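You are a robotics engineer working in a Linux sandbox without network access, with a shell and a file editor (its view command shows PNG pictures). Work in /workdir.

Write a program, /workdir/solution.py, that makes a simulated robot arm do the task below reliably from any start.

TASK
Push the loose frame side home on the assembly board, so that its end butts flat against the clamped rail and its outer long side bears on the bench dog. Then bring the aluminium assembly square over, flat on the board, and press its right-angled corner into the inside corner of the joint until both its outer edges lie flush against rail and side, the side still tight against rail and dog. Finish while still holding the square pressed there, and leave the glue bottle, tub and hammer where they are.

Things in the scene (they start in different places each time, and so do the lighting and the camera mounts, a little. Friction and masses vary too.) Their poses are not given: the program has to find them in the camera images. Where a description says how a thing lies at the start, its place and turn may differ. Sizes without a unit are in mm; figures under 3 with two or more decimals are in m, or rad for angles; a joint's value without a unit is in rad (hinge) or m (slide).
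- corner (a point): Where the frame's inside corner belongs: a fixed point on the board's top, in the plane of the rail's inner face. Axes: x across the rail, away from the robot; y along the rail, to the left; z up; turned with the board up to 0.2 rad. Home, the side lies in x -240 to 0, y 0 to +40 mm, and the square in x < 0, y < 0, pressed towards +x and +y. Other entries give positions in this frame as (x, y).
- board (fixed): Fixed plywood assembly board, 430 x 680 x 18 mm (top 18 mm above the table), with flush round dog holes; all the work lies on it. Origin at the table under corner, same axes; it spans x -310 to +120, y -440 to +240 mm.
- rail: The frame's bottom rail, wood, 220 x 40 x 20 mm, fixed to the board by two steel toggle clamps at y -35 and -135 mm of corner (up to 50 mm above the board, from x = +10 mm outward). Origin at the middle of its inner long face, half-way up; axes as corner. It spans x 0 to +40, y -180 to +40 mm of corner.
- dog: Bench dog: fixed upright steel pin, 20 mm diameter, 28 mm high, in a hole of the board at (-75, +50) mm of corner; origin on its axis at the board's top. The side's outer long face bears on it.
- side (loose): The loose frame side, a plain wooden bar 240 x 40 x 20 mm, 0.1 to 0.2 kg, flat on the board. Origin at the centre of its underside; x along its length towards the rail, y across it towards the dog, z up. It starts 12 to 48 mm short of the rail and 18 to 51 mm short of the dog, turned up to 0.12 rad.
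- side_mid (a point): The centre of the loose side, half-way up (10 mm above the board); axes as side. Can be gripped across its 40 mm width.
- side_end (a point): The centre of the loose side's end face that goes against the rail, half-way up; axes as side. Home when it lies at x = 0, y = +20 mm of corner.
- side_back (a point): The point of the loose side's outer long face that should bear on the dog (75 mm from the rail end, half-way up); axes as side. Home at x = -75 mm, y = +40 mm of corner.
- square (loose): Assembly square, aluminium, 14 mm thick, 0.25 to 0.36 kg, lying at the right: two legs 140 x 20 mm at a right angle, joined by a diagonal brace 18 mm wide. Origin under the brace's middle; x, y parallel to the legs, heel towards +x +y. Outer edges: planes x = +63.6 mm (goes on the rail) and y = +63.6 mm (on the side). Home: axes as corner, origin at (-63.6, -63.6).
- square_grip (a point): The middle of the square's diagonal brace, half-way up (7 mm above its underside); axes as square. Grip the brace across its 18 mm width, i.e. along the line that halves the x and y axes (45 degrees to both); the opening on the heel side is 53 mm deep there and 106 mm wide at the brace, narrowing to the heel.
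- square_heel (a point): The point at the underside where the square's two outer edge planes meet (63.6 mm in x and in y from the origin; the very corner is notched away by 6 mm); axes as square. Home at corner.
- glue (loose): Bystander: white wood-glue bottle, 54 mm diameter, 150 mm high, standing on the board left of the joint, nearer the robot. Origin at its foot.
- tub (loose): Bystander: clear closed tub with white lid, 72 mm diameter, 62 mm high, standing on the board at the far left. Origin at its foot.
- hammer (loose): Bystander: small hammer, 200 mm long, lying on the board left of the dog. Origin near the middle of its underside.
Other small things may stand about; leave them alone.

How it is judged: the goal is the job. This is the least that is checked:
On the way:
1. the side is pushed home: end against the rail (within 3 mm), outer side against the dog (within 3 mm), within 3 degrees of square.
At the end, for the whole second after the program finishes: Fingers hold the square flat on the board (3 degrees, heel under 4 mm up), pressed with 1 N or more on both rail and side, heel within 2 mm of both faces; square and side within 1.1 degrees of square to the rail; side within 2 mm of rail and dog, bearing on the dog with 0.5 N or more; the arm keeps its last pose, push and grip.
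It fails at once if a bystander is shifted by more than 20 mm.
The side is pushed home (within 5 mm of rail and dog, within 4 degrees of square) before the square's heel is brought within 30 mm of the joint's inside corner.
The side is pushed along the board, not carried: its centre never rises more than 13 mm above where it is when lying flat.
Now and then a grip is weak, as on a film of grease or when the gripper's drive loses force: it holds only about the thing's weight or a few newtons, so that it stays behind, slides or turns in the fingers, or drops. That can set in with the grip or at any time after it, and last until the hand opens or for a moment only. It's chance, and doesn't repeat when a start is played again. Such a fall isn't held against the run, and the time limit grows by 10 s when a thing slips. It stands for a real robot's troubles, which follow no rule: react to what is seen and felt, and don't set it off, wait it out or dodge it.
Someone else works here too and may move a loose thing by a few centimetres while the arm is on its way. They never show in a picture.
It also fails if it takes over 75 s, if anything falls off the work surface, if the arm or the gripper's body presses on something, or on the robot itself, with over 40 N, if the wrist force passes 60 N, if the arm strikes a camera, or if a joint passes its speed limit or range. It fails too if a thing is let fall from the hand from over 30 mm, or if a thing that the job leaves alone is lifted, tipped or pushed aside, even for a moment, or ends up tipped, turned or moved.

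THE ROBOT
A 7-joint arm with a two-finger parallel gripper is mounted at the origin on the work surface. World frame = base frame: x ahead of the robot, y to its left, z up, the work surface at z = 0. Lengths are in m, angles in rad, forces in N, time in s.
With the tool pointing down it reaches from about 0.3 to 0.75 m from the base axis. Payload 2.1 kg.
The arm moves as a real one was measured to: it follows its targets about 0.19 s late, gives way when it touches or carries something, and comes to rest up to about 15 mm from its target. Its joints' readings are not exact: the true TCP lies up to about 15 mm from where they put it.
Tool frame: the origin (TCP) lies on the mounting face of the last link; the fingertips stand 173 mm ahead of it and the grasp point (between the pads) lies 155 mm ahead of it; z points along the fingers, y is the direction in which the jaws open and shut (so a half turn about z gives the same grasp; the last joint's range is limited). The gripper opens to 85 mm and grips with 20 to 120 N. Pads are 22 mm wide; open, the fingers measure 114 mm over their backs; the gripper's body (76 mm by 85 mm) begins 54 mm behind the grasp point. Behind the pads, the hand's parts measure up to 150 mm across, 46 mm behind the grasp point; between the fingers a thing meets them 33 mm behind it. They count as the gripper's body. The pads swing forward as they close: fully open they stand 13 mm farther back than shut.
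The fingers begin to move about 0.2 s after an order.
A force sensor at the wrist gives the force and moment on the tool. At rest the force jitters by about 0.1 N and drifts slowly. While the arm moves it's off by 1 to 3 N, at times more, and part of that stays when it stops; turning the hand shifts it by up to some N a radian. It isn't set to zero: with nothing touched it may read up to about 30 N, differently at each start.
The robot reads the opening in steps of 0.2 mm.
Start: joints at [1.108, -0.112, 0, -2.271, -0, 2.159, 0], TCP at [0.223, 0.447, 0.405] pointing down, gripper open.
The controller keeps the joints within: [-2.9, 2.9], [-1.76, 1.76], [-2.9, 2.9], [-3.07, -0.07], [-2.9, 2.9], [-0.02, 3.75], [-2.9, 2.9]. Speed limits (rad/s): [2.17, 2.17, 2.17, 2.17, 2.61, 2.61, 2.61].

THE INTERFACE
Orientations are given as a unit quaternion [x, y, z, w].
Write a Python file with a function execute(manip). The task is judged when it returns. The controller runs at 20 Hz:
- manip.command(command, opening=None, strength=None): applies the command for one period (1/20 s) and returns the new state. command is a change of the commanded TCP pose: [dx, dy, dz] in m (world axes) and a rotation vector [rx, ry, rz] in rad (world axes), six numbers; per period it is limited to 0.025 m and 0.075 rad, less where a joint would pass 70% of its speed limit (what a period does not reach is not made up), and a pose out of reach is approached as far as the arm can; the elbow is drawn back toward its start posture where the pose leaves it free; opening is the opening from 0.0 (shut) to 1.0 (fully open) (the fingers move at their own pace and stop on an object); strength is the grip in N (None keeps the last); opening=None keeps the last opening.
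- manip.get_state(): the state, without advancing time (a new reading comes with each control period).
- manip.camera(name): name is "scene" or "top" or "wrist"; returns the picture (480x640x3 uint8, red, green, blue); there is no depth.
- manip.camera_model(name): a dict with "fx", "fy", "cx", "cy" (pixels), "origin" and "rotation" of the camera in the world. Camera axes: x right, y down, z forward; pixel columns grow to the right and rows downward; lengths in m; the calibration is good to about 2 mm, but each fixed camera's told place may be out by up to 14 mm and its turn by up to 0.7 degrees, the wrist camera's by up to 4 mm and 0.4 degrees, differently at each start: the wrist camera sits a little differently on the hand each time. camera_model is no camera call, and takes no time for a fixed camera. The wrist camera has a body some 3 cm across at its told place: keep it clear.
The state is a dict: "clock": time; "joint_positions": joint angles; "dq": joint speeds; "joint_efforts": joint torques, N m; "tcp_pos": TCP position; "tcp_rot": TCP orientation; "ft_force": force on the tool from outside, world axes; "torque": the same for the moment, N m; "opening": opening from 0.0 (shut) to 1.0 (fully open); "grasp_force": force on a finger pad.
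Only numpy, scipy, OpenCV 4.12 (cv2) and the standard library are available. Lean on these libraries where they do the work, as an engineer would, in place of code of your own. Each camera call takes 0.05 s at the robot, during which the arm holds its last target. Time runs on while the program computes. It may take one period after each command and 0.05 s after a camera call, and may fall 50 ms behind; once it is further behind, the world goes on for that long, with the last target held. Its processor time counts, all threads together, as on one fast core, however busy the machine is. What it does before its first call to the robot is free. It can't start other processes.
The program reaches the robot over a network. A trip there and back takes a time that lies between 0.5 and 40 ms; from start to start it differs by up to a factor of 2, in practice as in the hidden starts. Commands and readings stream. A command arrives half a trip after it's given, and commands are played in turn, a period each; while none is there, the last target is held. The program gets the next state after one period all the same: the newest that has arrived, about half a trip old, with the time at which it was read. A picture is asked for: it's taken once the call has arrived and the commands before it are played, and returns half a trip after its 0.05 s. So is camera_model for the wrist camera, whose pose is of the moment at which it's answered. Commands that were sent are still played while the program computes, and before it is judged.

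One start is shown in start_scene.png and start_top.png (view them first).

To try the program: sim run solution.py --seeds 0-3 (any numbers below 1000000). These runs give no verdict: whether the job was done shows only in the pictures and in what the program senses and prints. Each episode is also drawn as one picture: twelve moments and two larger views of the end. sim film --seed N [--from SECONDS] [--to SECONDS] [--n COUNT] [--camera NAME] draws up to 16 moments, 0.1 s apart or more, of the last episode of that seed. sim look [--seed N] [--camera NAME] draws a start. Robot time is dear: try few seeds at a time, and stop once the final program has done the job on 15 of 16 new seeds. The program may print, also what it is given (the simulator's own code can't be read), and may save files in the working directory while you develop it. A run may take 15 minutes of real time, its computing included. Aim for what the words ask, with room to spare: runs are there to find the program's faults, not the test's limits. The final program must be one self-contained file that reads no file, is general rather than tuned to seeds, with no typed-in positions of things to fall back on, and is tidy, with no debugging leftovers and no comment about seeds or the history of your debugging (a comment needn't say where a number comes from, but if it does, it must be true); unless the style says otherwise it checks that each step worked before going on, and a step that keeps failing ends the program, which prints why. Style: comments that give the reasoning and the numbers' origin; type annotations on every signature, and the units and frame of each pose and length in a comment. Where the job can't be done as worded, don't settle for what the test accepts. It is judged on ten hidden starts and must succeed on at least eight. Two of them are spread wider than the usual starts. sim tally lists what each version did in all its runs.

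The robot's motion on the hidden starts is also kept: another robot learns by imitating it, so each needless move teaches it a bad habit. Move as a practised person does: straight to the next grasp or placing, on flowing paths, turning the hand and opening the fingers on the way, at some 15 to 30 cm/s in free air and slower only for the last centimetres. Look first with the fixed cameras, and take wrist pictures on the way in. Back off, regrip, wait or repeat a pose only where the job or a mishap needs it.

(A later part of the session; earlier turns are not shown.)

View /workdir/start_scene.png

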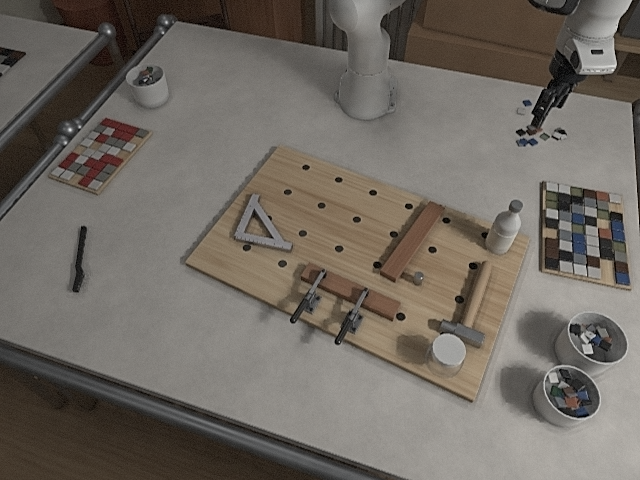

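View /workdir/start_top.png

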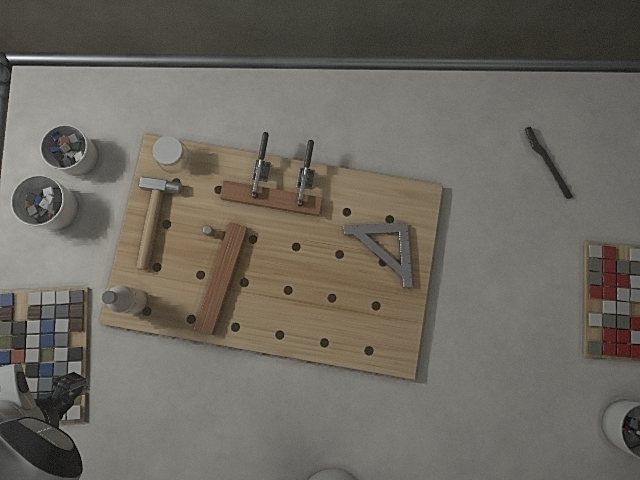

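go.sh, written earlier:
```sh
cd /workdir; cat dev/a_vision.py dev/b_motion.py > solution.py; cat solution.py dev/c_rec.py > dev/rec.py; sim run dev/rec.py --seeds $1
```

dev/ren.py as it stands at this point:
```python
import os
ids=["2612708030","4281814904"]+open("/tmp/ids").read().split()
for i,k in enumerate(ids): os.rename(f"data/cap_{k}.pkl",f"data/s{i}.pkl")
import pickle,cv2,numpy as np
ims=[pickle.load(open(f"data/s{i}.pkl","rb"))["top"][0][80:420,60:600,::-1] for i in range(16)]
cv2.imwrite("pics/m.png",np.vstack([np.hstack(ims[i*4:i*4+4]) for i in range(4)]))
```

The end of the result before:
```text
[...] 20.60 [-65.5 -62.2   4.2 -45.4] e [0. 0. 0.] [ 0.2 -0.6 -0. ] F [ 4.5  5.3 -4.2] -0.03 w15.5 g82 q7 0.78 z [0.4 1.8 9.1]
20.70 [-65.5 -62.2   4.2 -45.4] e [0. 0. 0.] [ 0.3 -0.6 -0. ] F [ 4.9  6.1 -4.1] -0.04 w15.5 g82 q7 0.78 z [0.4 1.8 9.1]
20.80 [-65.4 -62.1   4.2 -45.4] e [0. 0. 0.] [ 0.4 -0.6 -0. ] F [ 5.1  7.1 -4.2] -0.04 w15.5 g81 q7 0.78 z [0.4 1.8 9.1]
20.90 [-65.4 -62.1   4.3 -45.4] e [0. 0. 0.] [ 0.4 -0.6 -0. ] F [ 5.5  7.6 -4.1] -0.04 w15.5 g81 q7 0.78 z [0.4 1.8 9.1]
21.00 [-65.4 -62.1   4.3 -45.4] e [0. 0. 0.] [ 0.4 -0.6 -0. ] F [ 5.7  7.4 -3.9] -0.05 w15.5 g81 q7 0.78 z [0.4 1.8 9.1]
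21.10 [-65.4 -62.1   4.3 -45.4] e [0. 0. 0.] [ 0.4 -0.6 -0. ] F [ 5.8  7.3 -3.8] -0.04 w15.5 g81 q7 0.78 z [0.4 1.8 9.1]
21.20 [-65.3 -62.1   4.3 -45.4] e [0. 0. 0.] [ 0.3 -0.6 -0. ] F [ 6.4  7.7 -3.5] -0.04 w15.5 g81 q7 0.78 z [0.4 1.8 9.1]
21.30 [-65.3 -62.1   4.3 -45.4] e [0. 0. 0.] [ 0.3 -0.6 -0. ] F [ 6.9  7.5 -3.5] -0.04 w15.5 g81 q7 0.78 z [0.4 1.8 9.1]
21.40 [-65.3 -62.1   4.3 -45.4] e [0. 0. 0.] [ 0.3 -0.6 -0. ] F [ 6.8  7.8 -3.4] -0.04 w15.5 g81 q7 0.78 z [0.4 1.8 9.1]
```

```bash
cd /workdir; cat dev/a_vision.py dev/b_motion.py > solution.py; cat > dev/ends.py <<'E'
import re,cv2,numpy as np,sys
o=[]
for s,f in re.findall(r"seed (\d+) drawn, picture: (\S+)",open(sys.argv[1]).read()):
    im=cv2.imread(f)[675:].copy(); cv2.putText(im,s,(10,50),0,1.1,(0,255,255),2); o.append(cv2.resize(im,None,fx=.83,fy=.83,interpolation=cv2.INTER_AREA))
cv2.imwrite("pics/m.png",np.vstack([np.hstack(o[i:i+2]) for i in range(0,len(o),2)]))
E
(sim run solution.py --seeds 2000-2003; sim run solution.py --seeds 2004-2007) > /tmp/f1; grep -v -e drawn -e printed /tmp/f1; python3 dev/ends.py /tmp/f1
```

View /workdir/pics/m.png

```text
seed 2000: ran (18.1 s)
  peaks (forces smoothed over 0.04 s; joint_speed as a share of its limit): {'wrist_N': 13.88, 'joint_speed': 0.55}
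    Done: the square is held with 7.8 N towards the rail, 7.4 N towards the side, 5.0 N down.
seed 2001: ran (18.16 s)
  peaks (forces smoothed over 0.04 s; joint_speed as a share of its limit): {'wrist_N': 14.81, 'joint_speed': 0.63}
    Done: the square is held with 5.9 N towards the rail, 8.0 N towards the side, 3.2 N down.
seed 2002: ran (19.1 s, 0.06 s of it while the program computed)
  peaks (forces smoothed over 0.04 s; joint_speed as a share of its limit): {'wrist_N': 15.81, 'joint_speed': 0.41}
    Done: the square is held with 8.5 N towards the rail, 8.0 N towards the side, 3.7 N down.
seed 2003: ran (20.44 s)
  peaks (forces smoothed over 0.04 s; joint_speed as a share of its limit): {'wrist_N': 14.42, 'joint_speed': 0.39}
    Done: the square is held with 6.3 N towards the rail, 7.5 N towards the side, 3.0 N down.
4 run
seed 2004: ran (20.97 s, 0.07 s of it while the program computed)
  peaks (forces smoothed over 0.04 s; joint_speed as a share of its limit): {'wrist_N': 13.58, 'joint_speed': 0.64}
    Done: the square is held with 8.0 N towards the rail, 7.5 N towards the side, 5.2 N down.
seed 2005: ran (17.97 s, 0.05 s of it while the program computed)
  peaks (forces smoothed over 0.04 s; joint_speed as a share of its limit): {'wrist_N': 15.4, 'joint_speed': 0.65}
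    Done: the square is held with 9.6 N towards the rail, 7.6 N towards the side, 6.8 N down.
seed 2006: ran (17.42 s, 0.05 s of it while the program computed)
  peaks (forces smoothed over 0.04 s; joint_speed as a share of its limit): {'wrist_N': 13.59, 'joint_speed': 0.26}
    Done: the square is held with 6.6 N towards the rail, 7.8 N towards the side, 4.6 N down.
seed 2007: ran (18.81 s, 0.05 s of it while the program computed)
  peaks (forces smoothed over 0.04 s; joint_speed as a share of its limit): {'wrist_N': 12.32, 'joint_speed': 0.37}
    Done: the square is held with 6.6 N towards the rail, 7.6 N towards the side, 3.4 N down.
4 run
```

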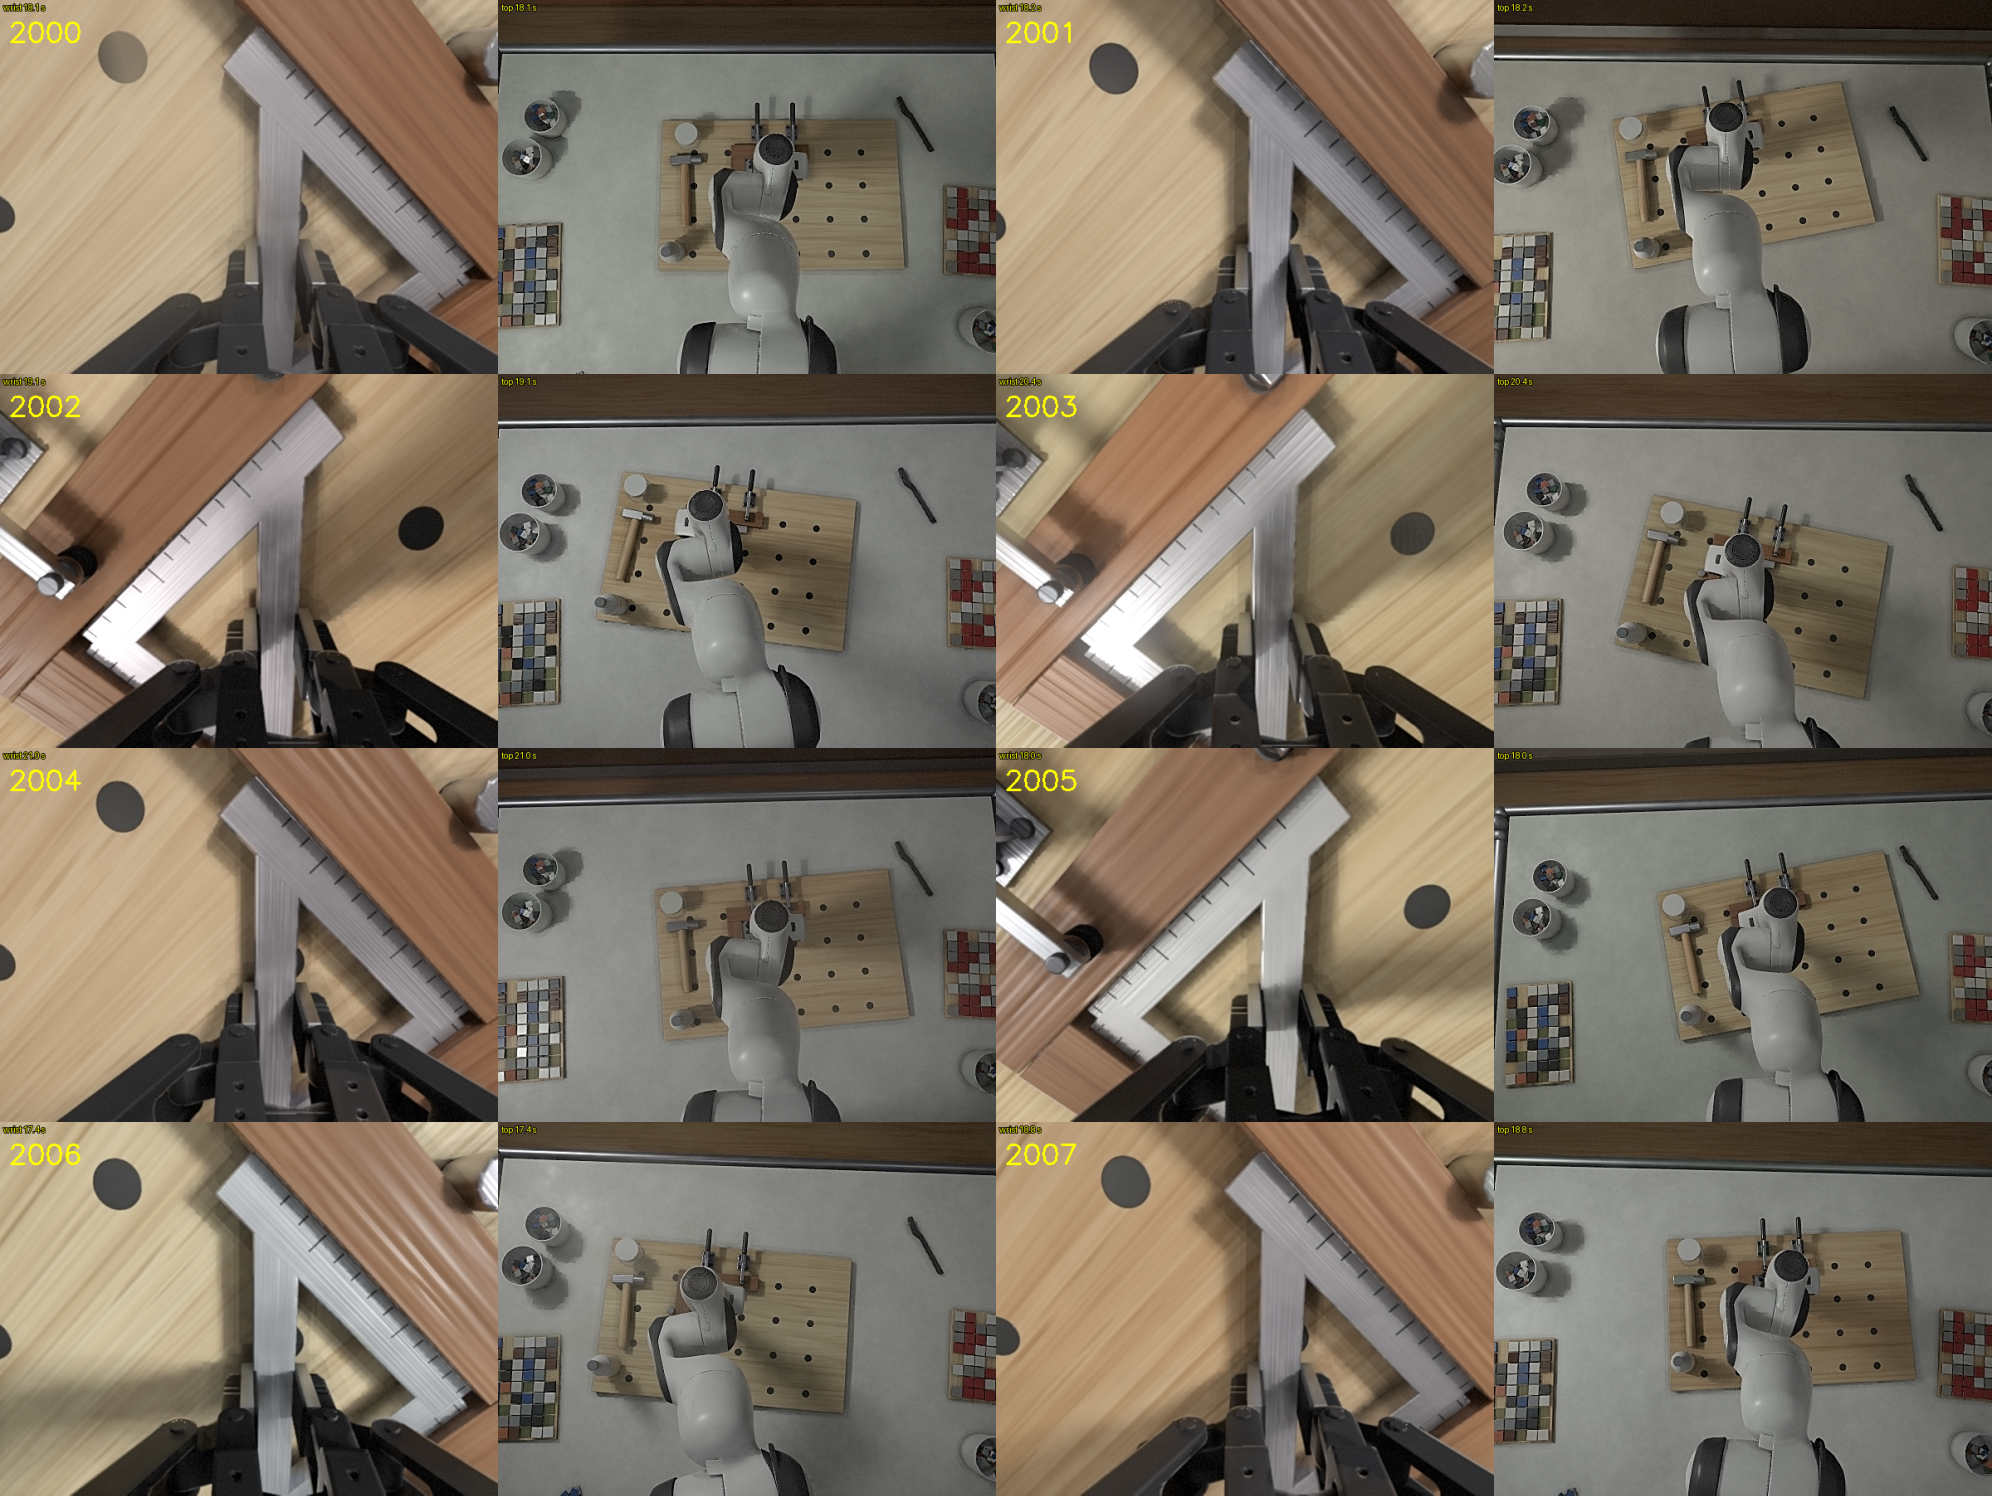

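```bash
cd /workdir; (sim run solution.py --seeds 2008-2011; sim run solution.py --seeds 2012-2015) > /tmp/f2; grep -v -e drawn -e printed /tmp/f2; python3 dev/ends.py /tmp/f2; sim tally solution.py | tail -4
```

View /workdir/pics/m.png

```text
seed 2008: ran (20.12 s, 0.07 s of it while the program computed)
  peaks (forces smoothed over 0.04 s; joint_speed as a share of its limit): {'wrist_N': 15.23, 'joint_speed': 0.59}
    Done: the square is held with 7.4 N towards the rail, 7.6 N towards the side, 3.7 N down.
seed 2009: ran (19.71 s, 0.06 s of it while the program computed)
  peaks (forces smoothed over 0.04 s; joint_speed as a share of its limit): {'wrist_N': 15.62, 'joint_speed': 0.46}
    Done: the square is held with 8.1 N towards the rail, 8.4 N towards the side, 3.5 N down.
seed 2010: ran (16.22 s, 0.05 s of it while the program computed)
  peaks (forces smoothed over 0.04 s; joint_speed as a share of its limit): {'wrist_N': 13.29, 'joint_speed': 0.35}
    Done: the square is held with 7.0 N towards the rail, 7.6 N towards the side, 5.5 N down.
seed 2011: ran (34.07 s, 0.05 s of it while the program computed)
  peaks (forces smoothed over 0.04 s; joint_speed as a share of its limit): {'wrist_N': 13.4, 'joint_speed': 0.24}
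    16.6 s: the square is not seen where the hand should have it
    21.1 s: the square is not seen in the corner
    24.0 s: the square is not seen in the corner
    26.8 s: the square is not seen in the corner
    29.6 s: the square is not seen in the corner
    32.3 s: the square is not seen in the corner
    Stopped: the square is not home after 6 tries.
4 run
seed 2012: ran (18.63 s, 0.05 s of it while the program computed)
  peaks (forces smoothed over 0.04 s; joint_speed as a share of its limit): {'wrist_N': 14.01, 'joint_speed': 0.27}
    Done: the square is held with 6.5 N towards the rail, 7.9 N towards the side, 3.6 N down.
seed 2013: ran (20.61 s, 0.05 s of it while the program computed)
  peaks (forces smoothed over 0.04 s; joint_speed as a share of its limit): {'wrist_N': 15.62, 'joint_speed': 0.45}
    Done: the square is held with 6.9 N towards the rail, 8.3 N towards the side, 3.4 N down.
seed 2014: ran (16.66 s, 0.05 s of it while the program computed)
  peaks (forces smoothed over 0.04 s; joint_speed as a share of its limit): {'wrist_N': 11.51, 'joint_speed': 0.28}
    Done: the square is held with 7.0 N towards the rail, 7.7 N towards the side, 4.2 N down.
seed 2015: ran (45.56 s, 0.05 s of it while the program computed)
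  peaks (forces smoothed over 0.04 s; joint_speed as a share of its limit): {'wrist_N': 60.29, 'joint_speed': 0.54}
    The side has been moved from home.
    The side has been moved from home.
    The side has been moved from home.
    Stopped: the hand met a force of 48 N.
4 run
version 10, dev/rec.py: 2 runs, on seeds 110,124; peak wrist force 16 N, highest fall 0 mm, largest shift of a thing to be left alone 0 mm
version 11, dev/rec.py: 1 runs, on seeds 5; peak wrist force 16 N, highest fall 0 mm, largest shift of a thing to be left alone 0 mm
version 12, dev/rec.py: 1 runs, on seeds 2; peak wrist force 11 N, highest fall 0 mm, largest shift of a thing to be left alone 0 mm
version 13, solution.py as it stands: 16 runs, on seeds 2000-2015; peak wrist force 60 N, highest fall 0 mm, largest shift of a thing to be left alone 0 mm
```

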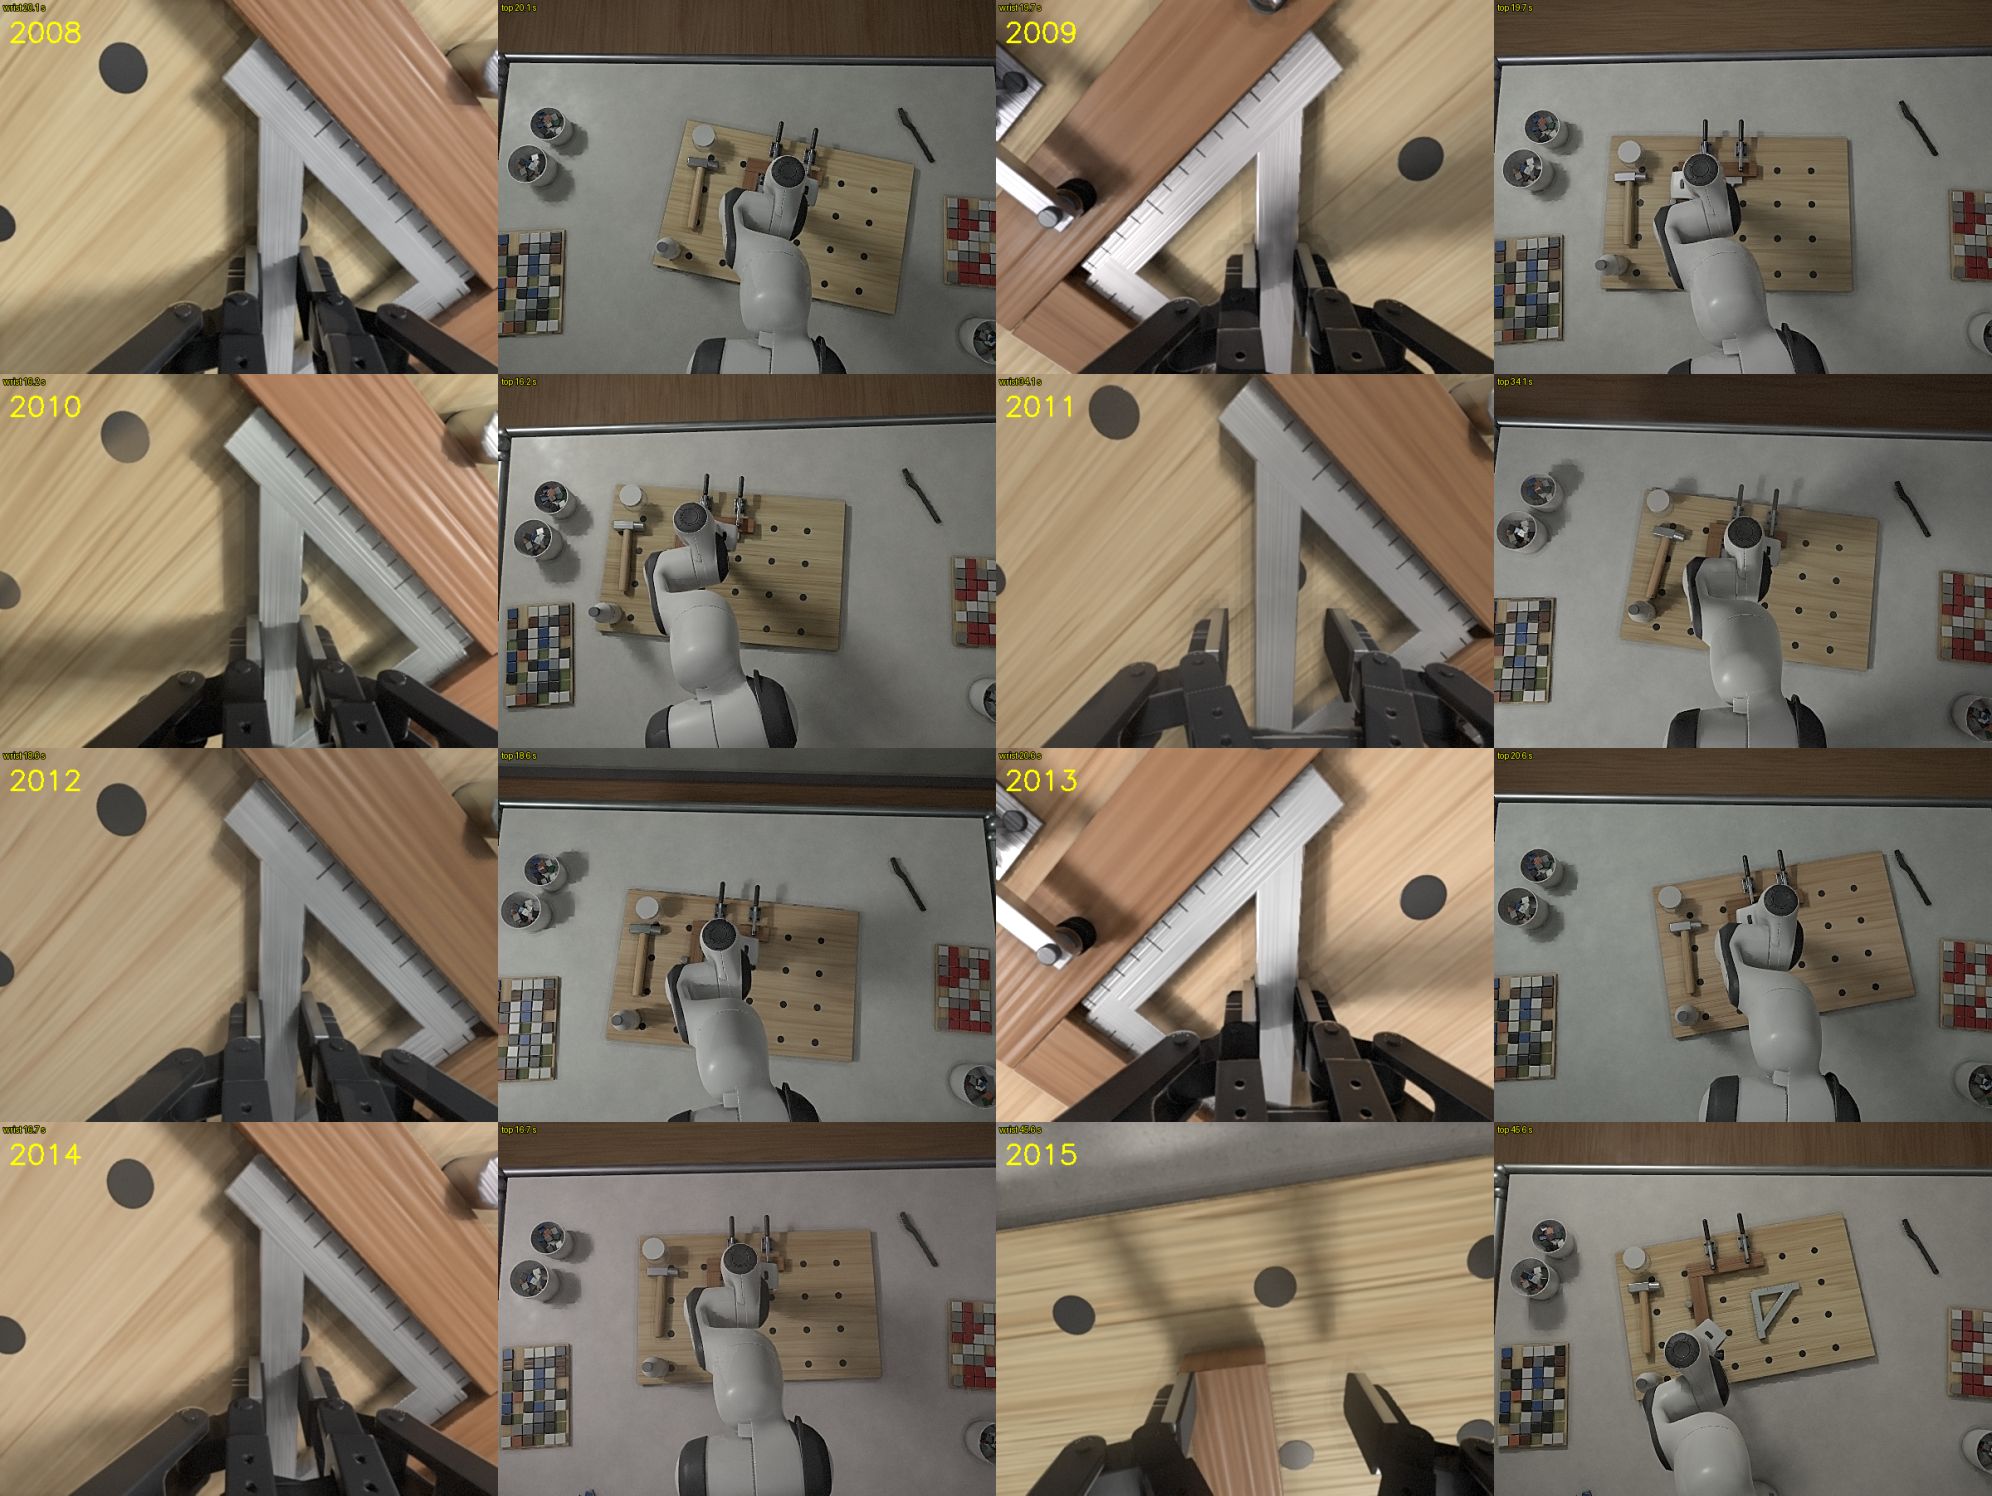

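```bash
cd /workdir; cat dev/a_vision.py
```

```bash
cd /workdir; cat dev/b_motion.py | head -420
```

```bash
cd /workdir; cat dev/b_motion.py | tail -n +421; cat dev/c_rec.py dev/go.sh dev/show.py
```

```text
"""Push the frame side home, then slide the assembly square into the joint and hold it pressed.

The board's dog holes serve as a calibration target: every picture is registered to them, so the
things are measured in the board's frame whatever the errors of the camera mounts, and each wrist
picture also tells where the board lies for the arm's own inexact readings. Both things are gripped
and slid along the board; the last millimetres are closed by force.

Units: m, rad, N, s. Frames:
  world  the robot's base frame, as the robot reports it.
  board  the task's frame "corner": origin at the joint's inside corner on the board's top,
         x across the rail, y along it, z up.
  tool   origin at the TCP, z along the fingers, y along the jaws' travel.
A "place" is (x, y, yaw) of a thing's own frame in the board frame. A "hand pose" is
(x, y, z, yaw) of the point between the fingertips in the board frame, fingers pointing straight
down, yaw being the heading of the tool's x axis.
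"""
from __future__ import annotations

from dataclasses import dataclass, replace
from itertools import product
from typing import Any, Callable

import cv2
import numpy as np
from scipy.optimize import least_squares
from scipy.spatial.transform import Rotation

Array = np.ndarray

# Worker threads would only add to the processor time that is charged to the program.
cv2.setNumThreads(1)

# ------------------------------------------------------------------------------------------------
# Geometry. Sizes are the task description's unless said otherwise.
# ------------------------------------------------------------------------------------------------

# Boxes are (x min, x max, y min, y max) in m, board frame.
BOARD_BOX = (-0.310, 0.120, -0.440, 0.240)
RAIL_BOX = (0.0, 0.040, -0.180, 0.040)
CLAMPS_BOX = (0.010, 0.160, -0.155, -0.015)  # both clamps with their handles, read off the pictures
SIDE_HOME_BOX = (-0.240, 0.0, 0.0, 0.040)
BOARD_TOP = 0.018  # m above the table
DOG = np.array([-0.075, 0.050])  # m, board frame
DOG_RADIUS = 0.010  # m

# The holes, measured in the pictures: a square grid that has the dog on one of its nodes.
HOLE_PITCH = 0.096  # m
HOLE_RADIUS = 0.0095  # m
HOLES = np.array([DOG + HOLE_PITCH * np.array([i, j])  # m, board frame
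                  for i in range(-2, 2) for j in range(-4, 2) if (i, j) != (0, 0)])


class Failure(Exception):
    """The job cannot go on; the message says why."""


def wrap(angle: float) -> float:
    """The same angle within -pi..pi (rad)."""
    return (angle + np.pi) % (2 * np.pi) - np.pi


def turned(points: Array, yaw: float | Array) -> Array:
    """Plane points (..., 2) turned about the origin by yaw (rad, broadcast against them)."""
    cos, sin = np.cos(yaw), np.sin(yaw)
    x, y = points[..., 0], points[..., 1]
    return np.stack([cos * x - sin * y, sin * x + cos * y], axis=-1)


def placed(points: Array, place: Array) -> Array:
    """Points (..., 2) of a thing's own frame in the board frame (m)."""
    return turned(points, place[..., 2]) + place[..., :2]


def at_height(points: Array, z: float | Array) -> Array:
    """Plane points (..., 2) as points in space at height z (m)."""
    return np.concatenate([points, np.broadcast_to(z, points.shape[:-1])[..., None]], axis=-1)


def box_distance(points: Array, box: tuple[float, ...]) -> Array:
    """Distance (m) of plane points (..., 2) from a box; negative inside it."""
    dx = np.maximum(box[0] - points[..., 0], points[..., 0] - box[1])
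    dy = np.maximum(box[2] - points[..., 1], points[..., 1] - box[3])
    return np.hypot(np.maximum(dx, 0), np.maximum(dy, 0)) + np.minimum(np.maximum(dx, dy), 0)


@dataclass(frozen=True)
class Frame:
    """A rigid transform: axes (3 x 3, as columns) and origin (m) of one frame in another."""
    axes: Array
    origin: Array

    @staticmethod
    def of(quaternion: Array, origin: Array) -> Frame:
        return Frame(Rotation.from_quat(quaternion).as_matrix(), np.array(origin, float))

    def __matmul__(self, other: Frame) -> Frame:
        return Frame(self.axes @ other.axes, self.axes @ other.origin + self.origin)

    def inverse(self) -> Frame:
        return Frame(self.axes.T, -self.axes.T @ self.origin)

    def heading(self) -> float:
        """Yaw of the x axis (rad)."""
        return float(np.arctan2(self.axes[1, 0], self.axes[0, 0]))


def level_frame(x: float, y: float, yaw: float) -> Frame:
    """The board frame in the world, for a corner at (x, y) (m) and a turn of yaw (rad)."""
    return Frame(Rotation.from_euler("z", yaw).as_matrix(), np.array([x, y, BOARD_TOP]))


def redness(image: Array, wood: Array) -> Array:
    """About +1 on the red-brown side, -1 on the board (RGB colour wood), in sun or shade."""
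    # The offset of 8 grey levels keeps the noise of nearly black pixels out of the ratio.
    ratio = np.log((image[..., 0] + 8) / (image[..., 1] * (wood[0] / wood[1]) + 8))
    return np.clip(ratio / 0.07 - 1, -1, 2)


def greyness(image: Array, wood: Array) -> Array:
    """About +1 on aluminium, -1 on the board (RGB colour wood) and on anything dark."""
    excess_blue = image[..., 2] - image[..., 0] * (wood[2] / wood[0])
    return np.clip(excess_blue / (0.12 * wood[0]) - 1, -1, 2)


class Thing:
    """A flat loose thing: a prism of known outline that stands out from the board by its colour."""

    def __init__(self, name: str, loops: list[list[tuple[float, float]]], height: float,
                 home: tuple[float, float, float], colour: Callable[[Array, Array], Array],
                 walls_match: bool) -> None:
        """loops: outline in mm, own frame, material on the left. height in m; home is a place.

        walls_match says whether the upright faces have the top's colour (wood), or mirror the
        board (metal): that decides whether the colour ends at their lower or their upper edge.
        """
        self.name, self.height, self.home = name, height, np.array(home)
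        self.colour, self.walls_match = colour, walls_match
        self.loops = [np.array(loop) / 1000 for loop in loops]  # m, own frame
        points, normals = [], []
        for loop in self.loops:
            for start, end in zip(loop, np.roll(loop, -1, axis=0)):
                length = np.linalg.norm(end - start)
                along = (end - start) / length
                # A sample about every 4 mm, keeping 4 mm from the corners, which blur rounds off.
                for distance in np.linspace(0.004, length - 0.004, int(length / 0.004) - 1):
                    points.append(start + distance * along)
                    normals.append([along[1], -along[0]])
        self.rim, self.normals = np.array(points), np.array(normals)  # m, outward; own frame
        self.radius = float(np.linalg.norm(self.loops[0], axis=1).max())  # m


SIDE = Thing("side", [[(120, 20), (-120, 20), (-120, -20), (120, -20)]],
             0.020, (-0.120, 0.020, 0.0), redness, walls_match=True)
SIDE_END = np.array([0.120, 0.0])  # m, side's frame: the middle of the end that meets the rail
# The 18 mm brace has its edges on x + y = +-12.7 mm; the notch at the heel is left out.
SQUARE = Thing("square", [[(63.6, 63.6), (-76.4, 63.6), (-76.4, 43.6), (-56.3, 43.6),
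                           (43.6, -56.3), (43.6, -76.4), (63.6, -76.4)],
                          [(43.6, 43.6), (43.6, -30.9), (-30.9, 43.6)]],
               0.014, (-0.0636, -0.0636, 0.0), greyness, walls_match=False)

# ------------------------------------------------------------------------------------------------
# Seeing
# ------------------------------------------------------------------------------------------------


def falling_edges(profiles: Array, offsets: Array) -> tuple[Array, Array]:
    """Where (m) and by how much each row of profiles falls most; offsets lie half a pixel apart."""
    fall = profiles[:, :-8] - profiles[:, 8:]  # over 4 pixels, the width of an edge's blur
    strength = fall.max(axis=1)
    # The centroid of the peak's upper half puts the edge between samples.
    near_peak = np.abs(np.arange(fall.shape[1]) - fall.argmax(axis=1)[:, None]) <= 8
    weight = np.maximum(fall - strength[:, None] / 2, 0) * near_peak + 1e-9
    return weight @ offsets[4:-4] / weight.sum(axis=1), strength


class View:
    """One picture and the camera's pose in the frame that it is measured in, usually the board's."""

    def __init__(self, image: Array, model: dict[str, Any], pose: Frame) -> None:
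        self.image = cv2.GaussianBlur(image.astype(np.float32), (0, 0), 0.8)  # against pixel noise
        self.lens = np.array([[model["fx"], 0, model["cx"]], [0, model["fy"], model["cy"]], [0, 0, 1]])
        self.pose = pose
        self.clear = np.ones(image.shape[:2], np.float32)  # 0 where the hand hides the board

    def hide(self, corners: Array) -> None:
        """Leave out of the picture the convex body with these corners (n, 3) (m)."""
        cv2.fillConvexPoly(self.clear, cv2.convexHull(self.project(corners).astype(np.int32)), 0.0)

    def project(self, points: Array, pose: Frame | None = None) -> Array:
        """Pixels (..., 2) of points (..., 3) (m), seen from pose or else from the view's own."""
        pose = pose or self.pose
        rays = (points - pose.origin) @ pose.axes @ self.lens.T
        return rays[..., :2] / np.maximum(rays[..., 2:], 1e-3)

    def sample(self, points: Array) -> tuple[Array, Array]:
        """Colours (n, m, 3) at points (n, m, 3) (m), and which of them are in the picture."""
        pixels = self.project(points).astype(np.float32)
        inside = cv2.remap(self.clear, pixels, None, cv2.INTER_LINEAR) > 0.99
        return cv2.remap(self.image, pixels, None, cv2.INTER_LINEAR), inside

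    def plan(self, box: tuple[float, ...], z: float, cell: float) -> tuple[Array, Array]:
        """The plane at height z from above, and which cells are in the picture.

        Cell [row, column] lies at (box x min + column * cell, box y min + row * cell), all in m.
        """
        size = (int((box[1] - box[0]) / cell) + 1, int((box[3] - box[2]) / cell) + 1)
        grid = np.column_stack([[cell, 0, 0], [0, cell, 0], [box[0], box[2], z] - self.pose.origin])
        homography = self.lens @ self.pose.axes.T @ grid
        flags = cv2.INTER_LINEAR | cv2.WARP_INVERSE_MAP
        inside = cv2.warpPerspective(self.clear, homography, size, flags=flags)
        return cv2.warpPerspective(self.image, homography, size, flags=flags), inside > 0.99

    def wood(self) -> Array:
        """The board's colour (RGB) in this picture: the median, as it is mostly bare."""
        plan, inside = self.plan(BOARD_BOX, 0.0, 0.006)
        return np.median(plan[inside], axis=0) if inside.any() else np.ones(3)

    def find_holes(self) -> Array:
        """Centres (n, 2) (m) of the unhidden holes, as they lie for the view's present pose."""
        cell = 0.0015  # m
        plan, inside = self.plan(BOARD_BOX, 0.0, cell)
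        # A hole is colourless even where it shines; some plain red is kept for its sharper edge.
        warmth = plan[..., 0] - 0.8 * plan[..., 2]
        offsets = np.arange(-9, 10) * cell
        disc = np.clip((np.hypot(*np.meshgrid(offsets, offsets)) - HOLE_RADIUS) / (2 * cell), -0.5, 0.5)
        match = cv2.matchTemplate(warmth, disc.astype(np.float32), cv2.TM_CCOEFF_NORMED)
        whole = cv2.erode(inside.astype(np.uint8), (disc < 0.5).astype(np.uint8))[9:-9, 9:-9] > 0
        peaks = (match == cv2.dilate(match, np.ones((9, 9)))) & (match > 0.89) & whole
        centres = []
        for row, column in np.argwhere(peaks[1:-1, 1:-1]) + 1:
            lines = (match[row, column - 1:column + 2], match[row - 1:row + 2, column])
            vertex = [(a - c) / (2 * (a - 2 * b + c) - 1e-9) for a, b, c in lines]  # of a parabola
            centres.append((np.array([column, row]) + vertex + 9) * cell + BOARD_BOX[::2])
        return np.array(centres).reshape(-1, 2)

    def register(self, shift_doubt: float, turn_doubt: float) -> int:
        """Correct the pose so that the holes fall on their grid; returns how many did.

        The doubts (m, rad) say how far the given pose may be off, and hold what a few holes leave
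        open.
        """
        found = self.find_holes()
        if len(found) == 0:
            return 0
        # True holes are all off their nodes by much the same shift; stray spots are not.
        nodes = HOLES[np.linalg.norm(found[:, None] - HOLES, axis=-1).argmin(axis=1)]
        shifts = found - nodes
        agree = np.linalg.norm(shifts[:, None] - shifts, axis=-1) < 0.012
        keep = agree[agree.sum(axis=1).argmax()]
        if keep.sum() == 1:  # a lone spot is believed only close to where a hole is due
            keep = np.linalg.norm(shifts, axis=1) < 2.5 * shift_doubt
        if not keep.any():
            return 0
        pixels, nodes = self.project(at_height(found[keep], 0.0)), at_height(nodes[keep], 0.0)

        def corrected(change: Array) -> Frame:
            return Frame(cv2.Rodrigues(change[3:] * turn_doubt)[0] @ self.pose.axes,
                         self.pose.origin + change[:3] * shift_doubt)

        def misfit(change: Array) -> Array:
            return np.concatenate([(self.project(nodes, corrected(change)) - pixels).ravel() / 0.5, change])

        fit = least_squares(misfit, np.zeros(6), loss="soft_l1", f_scale=2.0, ftol=1e-3, max_nfev=20)
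        good = int((np.linalg.norm(fit.fun[:-6].reshape(-1, 2), axis=1) < 5).sum())  # within 2.5 pixels
        if good:
            self.pose = corrected(fit.x)
        return good

    def search(self, thing: Thing, box: tuple[float, ...], yaws: Array) -> Array:
        """The place, with its origin in box (m) and one of yaws (rad), that best fits the colours."""
        cell = 0.004  # m
        half = int(thing.radius / cell) + 4  # cells; the template's half width
        border = half * cell * np.array([-1, 1, -1, 1])
        area = np.array(box) + border
        plan, inside = self.plan(tuple(area), thing.height, cell)
        colour = np.minimum(thing.colour(plan, self.wood()), 1)
        # The table is as grey as the square, so nothing off the board counts as the thing.
        cells = np.stack(np.indices(inside.shape)[::-1], axis=-1) * cell + area[::2]
        colour[box_distance(cells, BOARD_BOX) > -0.004] = -1
        # Nor does the rail, which has the side's colour and would seem to lengthen it.
        colour[box_distance(cells, RAIL_BOX) < 0.004] = -1
        colour = (colour * inside).astype(np.float32)
        best_score, best = -np.inf, np.zeros(3)
        for yaw in yaws:
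            shape = np.zeros((2 * half + 1, 2 * half + 1), np.uint8)
            loops = [np.round((turned(loop, yaw) / cell + half) * 16).astype(np.int32) for loop in thing.loops]
            cv2.fillPoly(shape, loops, 1, shift=4)
            # The thing's colour counts for it inside the outline, and against it in a band around.
            template = 1.5 * shape - 0.5 * cv2.dilate(shape, np.ones((5, 5)))
            _, score, _, (column, row) = cv2.minMaxLoc(
                cv2.matchTemplate(colour, template.astype(np.float32), cv2.TM_CCORR))
            if score > best_score:
                best_score, best = score, np.array([box[0] + column * cell, box[2] + row * cell, yaw])
        return best

    def refine(self, thing: Thing, place: Array, assumed: Array | None = None) -> Array | None:
        """The place near the given one where the outline lies on colour edges, if there is one.

        The side's long edges alone say nothing lengthwise. That is then taken from the assumed
        place; without one there is no answer.
        """
        wood = self.wood()
        pixel = np.linalg.norm(self.pose.origin - at_height(place[:2], 0.0)) / self.lens[0, 0]  # m
        place = place.copy()
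        for reach in (0.009, 0.005, 0.003):  # m to either side of the outline
            rim, normals = placed(thing.rim, place), turned(thing.normals, place[2])
            wall_seen = ((self.pose.origin[:2] - rim) * normals).sum(axis=1) > 0
            z = np.where(wall_seen & thing.walls_match, 0.0, thing.height)
            steps = int(2 * reach / pixel) + 8
            offsets = np.arange(-steps, steps + 1) * pixel / 2
            colours, inside = self.sample(at_height(rim[:, None] + offsets[:, None] * normals[:, None], z[:, None]))
            error, strength = falling_edges(thing.colour(colours, wood), offsets)
            seen = inside.all(axis=1)
            use = seen & (strength > 0.5)
            if use.sum() < 20:
                return None
            lever = rim - place[:2]
            slopes = np.column_stack([normals, lever[:, 0] * normals[:, 1] - lever[:, 1] * normals[:, 0]])
            change = np.zeros(3)
            for _ in range(5):
                # Cauchy weights drop false edges; the damping holds a direction that no edge shows.
                trust = use / (1 + ((error - slopes @ change) / (reach / 4)) ** 2)
                change = np.linalg.solve(slopes.T @ (slopes * trust[:, None]) + np.diag([0.2, 0.2, 1e-3]),
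                                         slopes.T @ (trust * error))
            place += change
        on_edge = use & (np.abs(error - slopes @ change) < 0.001 + pixel)
        support, directions = np.linalg.eigh(normals[on_edge].T @ normals[on_edge])  # in samples
        if on_edge.sum() < 0.5 * seen.sum() or (support[0] < 3 and assumed is None):
            return None
        if support[0] < 3:
            place[:2] += directions[:, 0] * (directions[:, 0] @ (assumed - place)[:2])
        return place

    def track(self, thing: Thing, last: Array, ends_hidden: bool = False) -> Array | None:
        """The thing's place, sought within 7 cm and 0.4 rad of its last one."""
        box = (last[0] - 0.07, last[0] + 0.07, last[1] - 0.07, last[1] + 0.07)
        rough = self.search(thing, box, last[2] + np.linspace(-0.4, 0.4, 11))
        return self.refine(thing, rough, last if ends_hidden else None)

    def locate(self, thing: Thing) -> Array | None:
        """The thing's place, sought all over the part of the board where it can lie."""
        if thing is SIDE:  # on the robot's side of the rail, roughly across it
            return self.refine(thing, self.search(thing, (-0.28, -0.10, -0.36, 0.16), np.linspace(-0.8, 0.8, 21)))
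        return self.refine(thing, self.search(thing, (-0.30, 0.11, -0.43, 0.0), np.arange(-np.pi, np.pi, 0.1)))


def find_board(view: View) -> Frame:
    """The board frame in the world to about a centimetre: the best board-sized patch of wood colour.

    The view's pose is in the world frame.
    """
    cell, box = 0.005, (0.0, 1.1, -0.8, 0.7)  # m; world frame, more than the arm can reach
    plan, inside = view.plan(box, BOARD_TOP, cell)
    warmth = np.clip(255 * (plan[..., 0] - plan[..., 2]) / (plan[..., 0] + 20), 0, 90).astype(np.uint8)
    threshold, _ = cv2.threshold(warmth[inside], 0, 1, cv2.THRESH_OTSU)
    wooden = (warmth > threshold).astype(np.float32)
    size = (round((BOARD_BOX[1] - BOARD_BOX[0]) / cell) | 1, round((BOARD_BOX[3] - BOARD_BOX[2]) / cell) | 1)
    middle = (wooden.shape[1] / 2, wooden.shape[0] / 2)
    best_share, centre, best_yaw = 0.0, np.zeros(2), 0.0
    for yaw in np.arange(-0.45, 0.46, 0.015):  # twice the turn that the task allows the board
        straighten = cv2.getRotationMatrix2D(middle, np.degrees(yaw), 1.0)
        shares = cv2.blur(cv2.warpAffine(wooden, straighten, wooden.shape[::-1]), size)
        _, share, _, cell_at = cv2.minMaxLoc(shares)
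        if share > best_share:
            best_share, best_yaw = share, yaw
            centre = cv2.invertAffineTransform(straighten) @ [*cell_at, 1] * cell + box[::2]
    if best_share < 0.7:
        raise Failure("the top camera shows no assembly board")
    corner = centre - turned(np.reshape(BOARD_BOX, (2, 2)).mean(axis=1), best_yaw)
    return level_frame(*corner, best_yaw)


def register_fixed(view: View, board: Frame) -> Array | None:
    """Move a fixed camera's view from the world frame to the board frame, by the holes.

    Returns (x, y, yaw) of the board frame in the world as this camera's told pose gives it.
    """
    told = view.pose
    view.pose = board.inverse() @ told
    # The second pass takes in the holes that the first one's rough pose put too far off.
    if view.register(0.015, 0.012) < 4 or view.register(0.015, 0.012) < 6:
        return None
    seen = told @ view.pose.inverse()
    # The corner lies on the same ray, but at the known height of the board's top.
    ray = seen.origin - told.origin
    corner = told.origin + ray * (BOARD_TOP - told.origin[2]) / ray[2]
    return np.array([corner[0], corner[1], seen.heading()])
```

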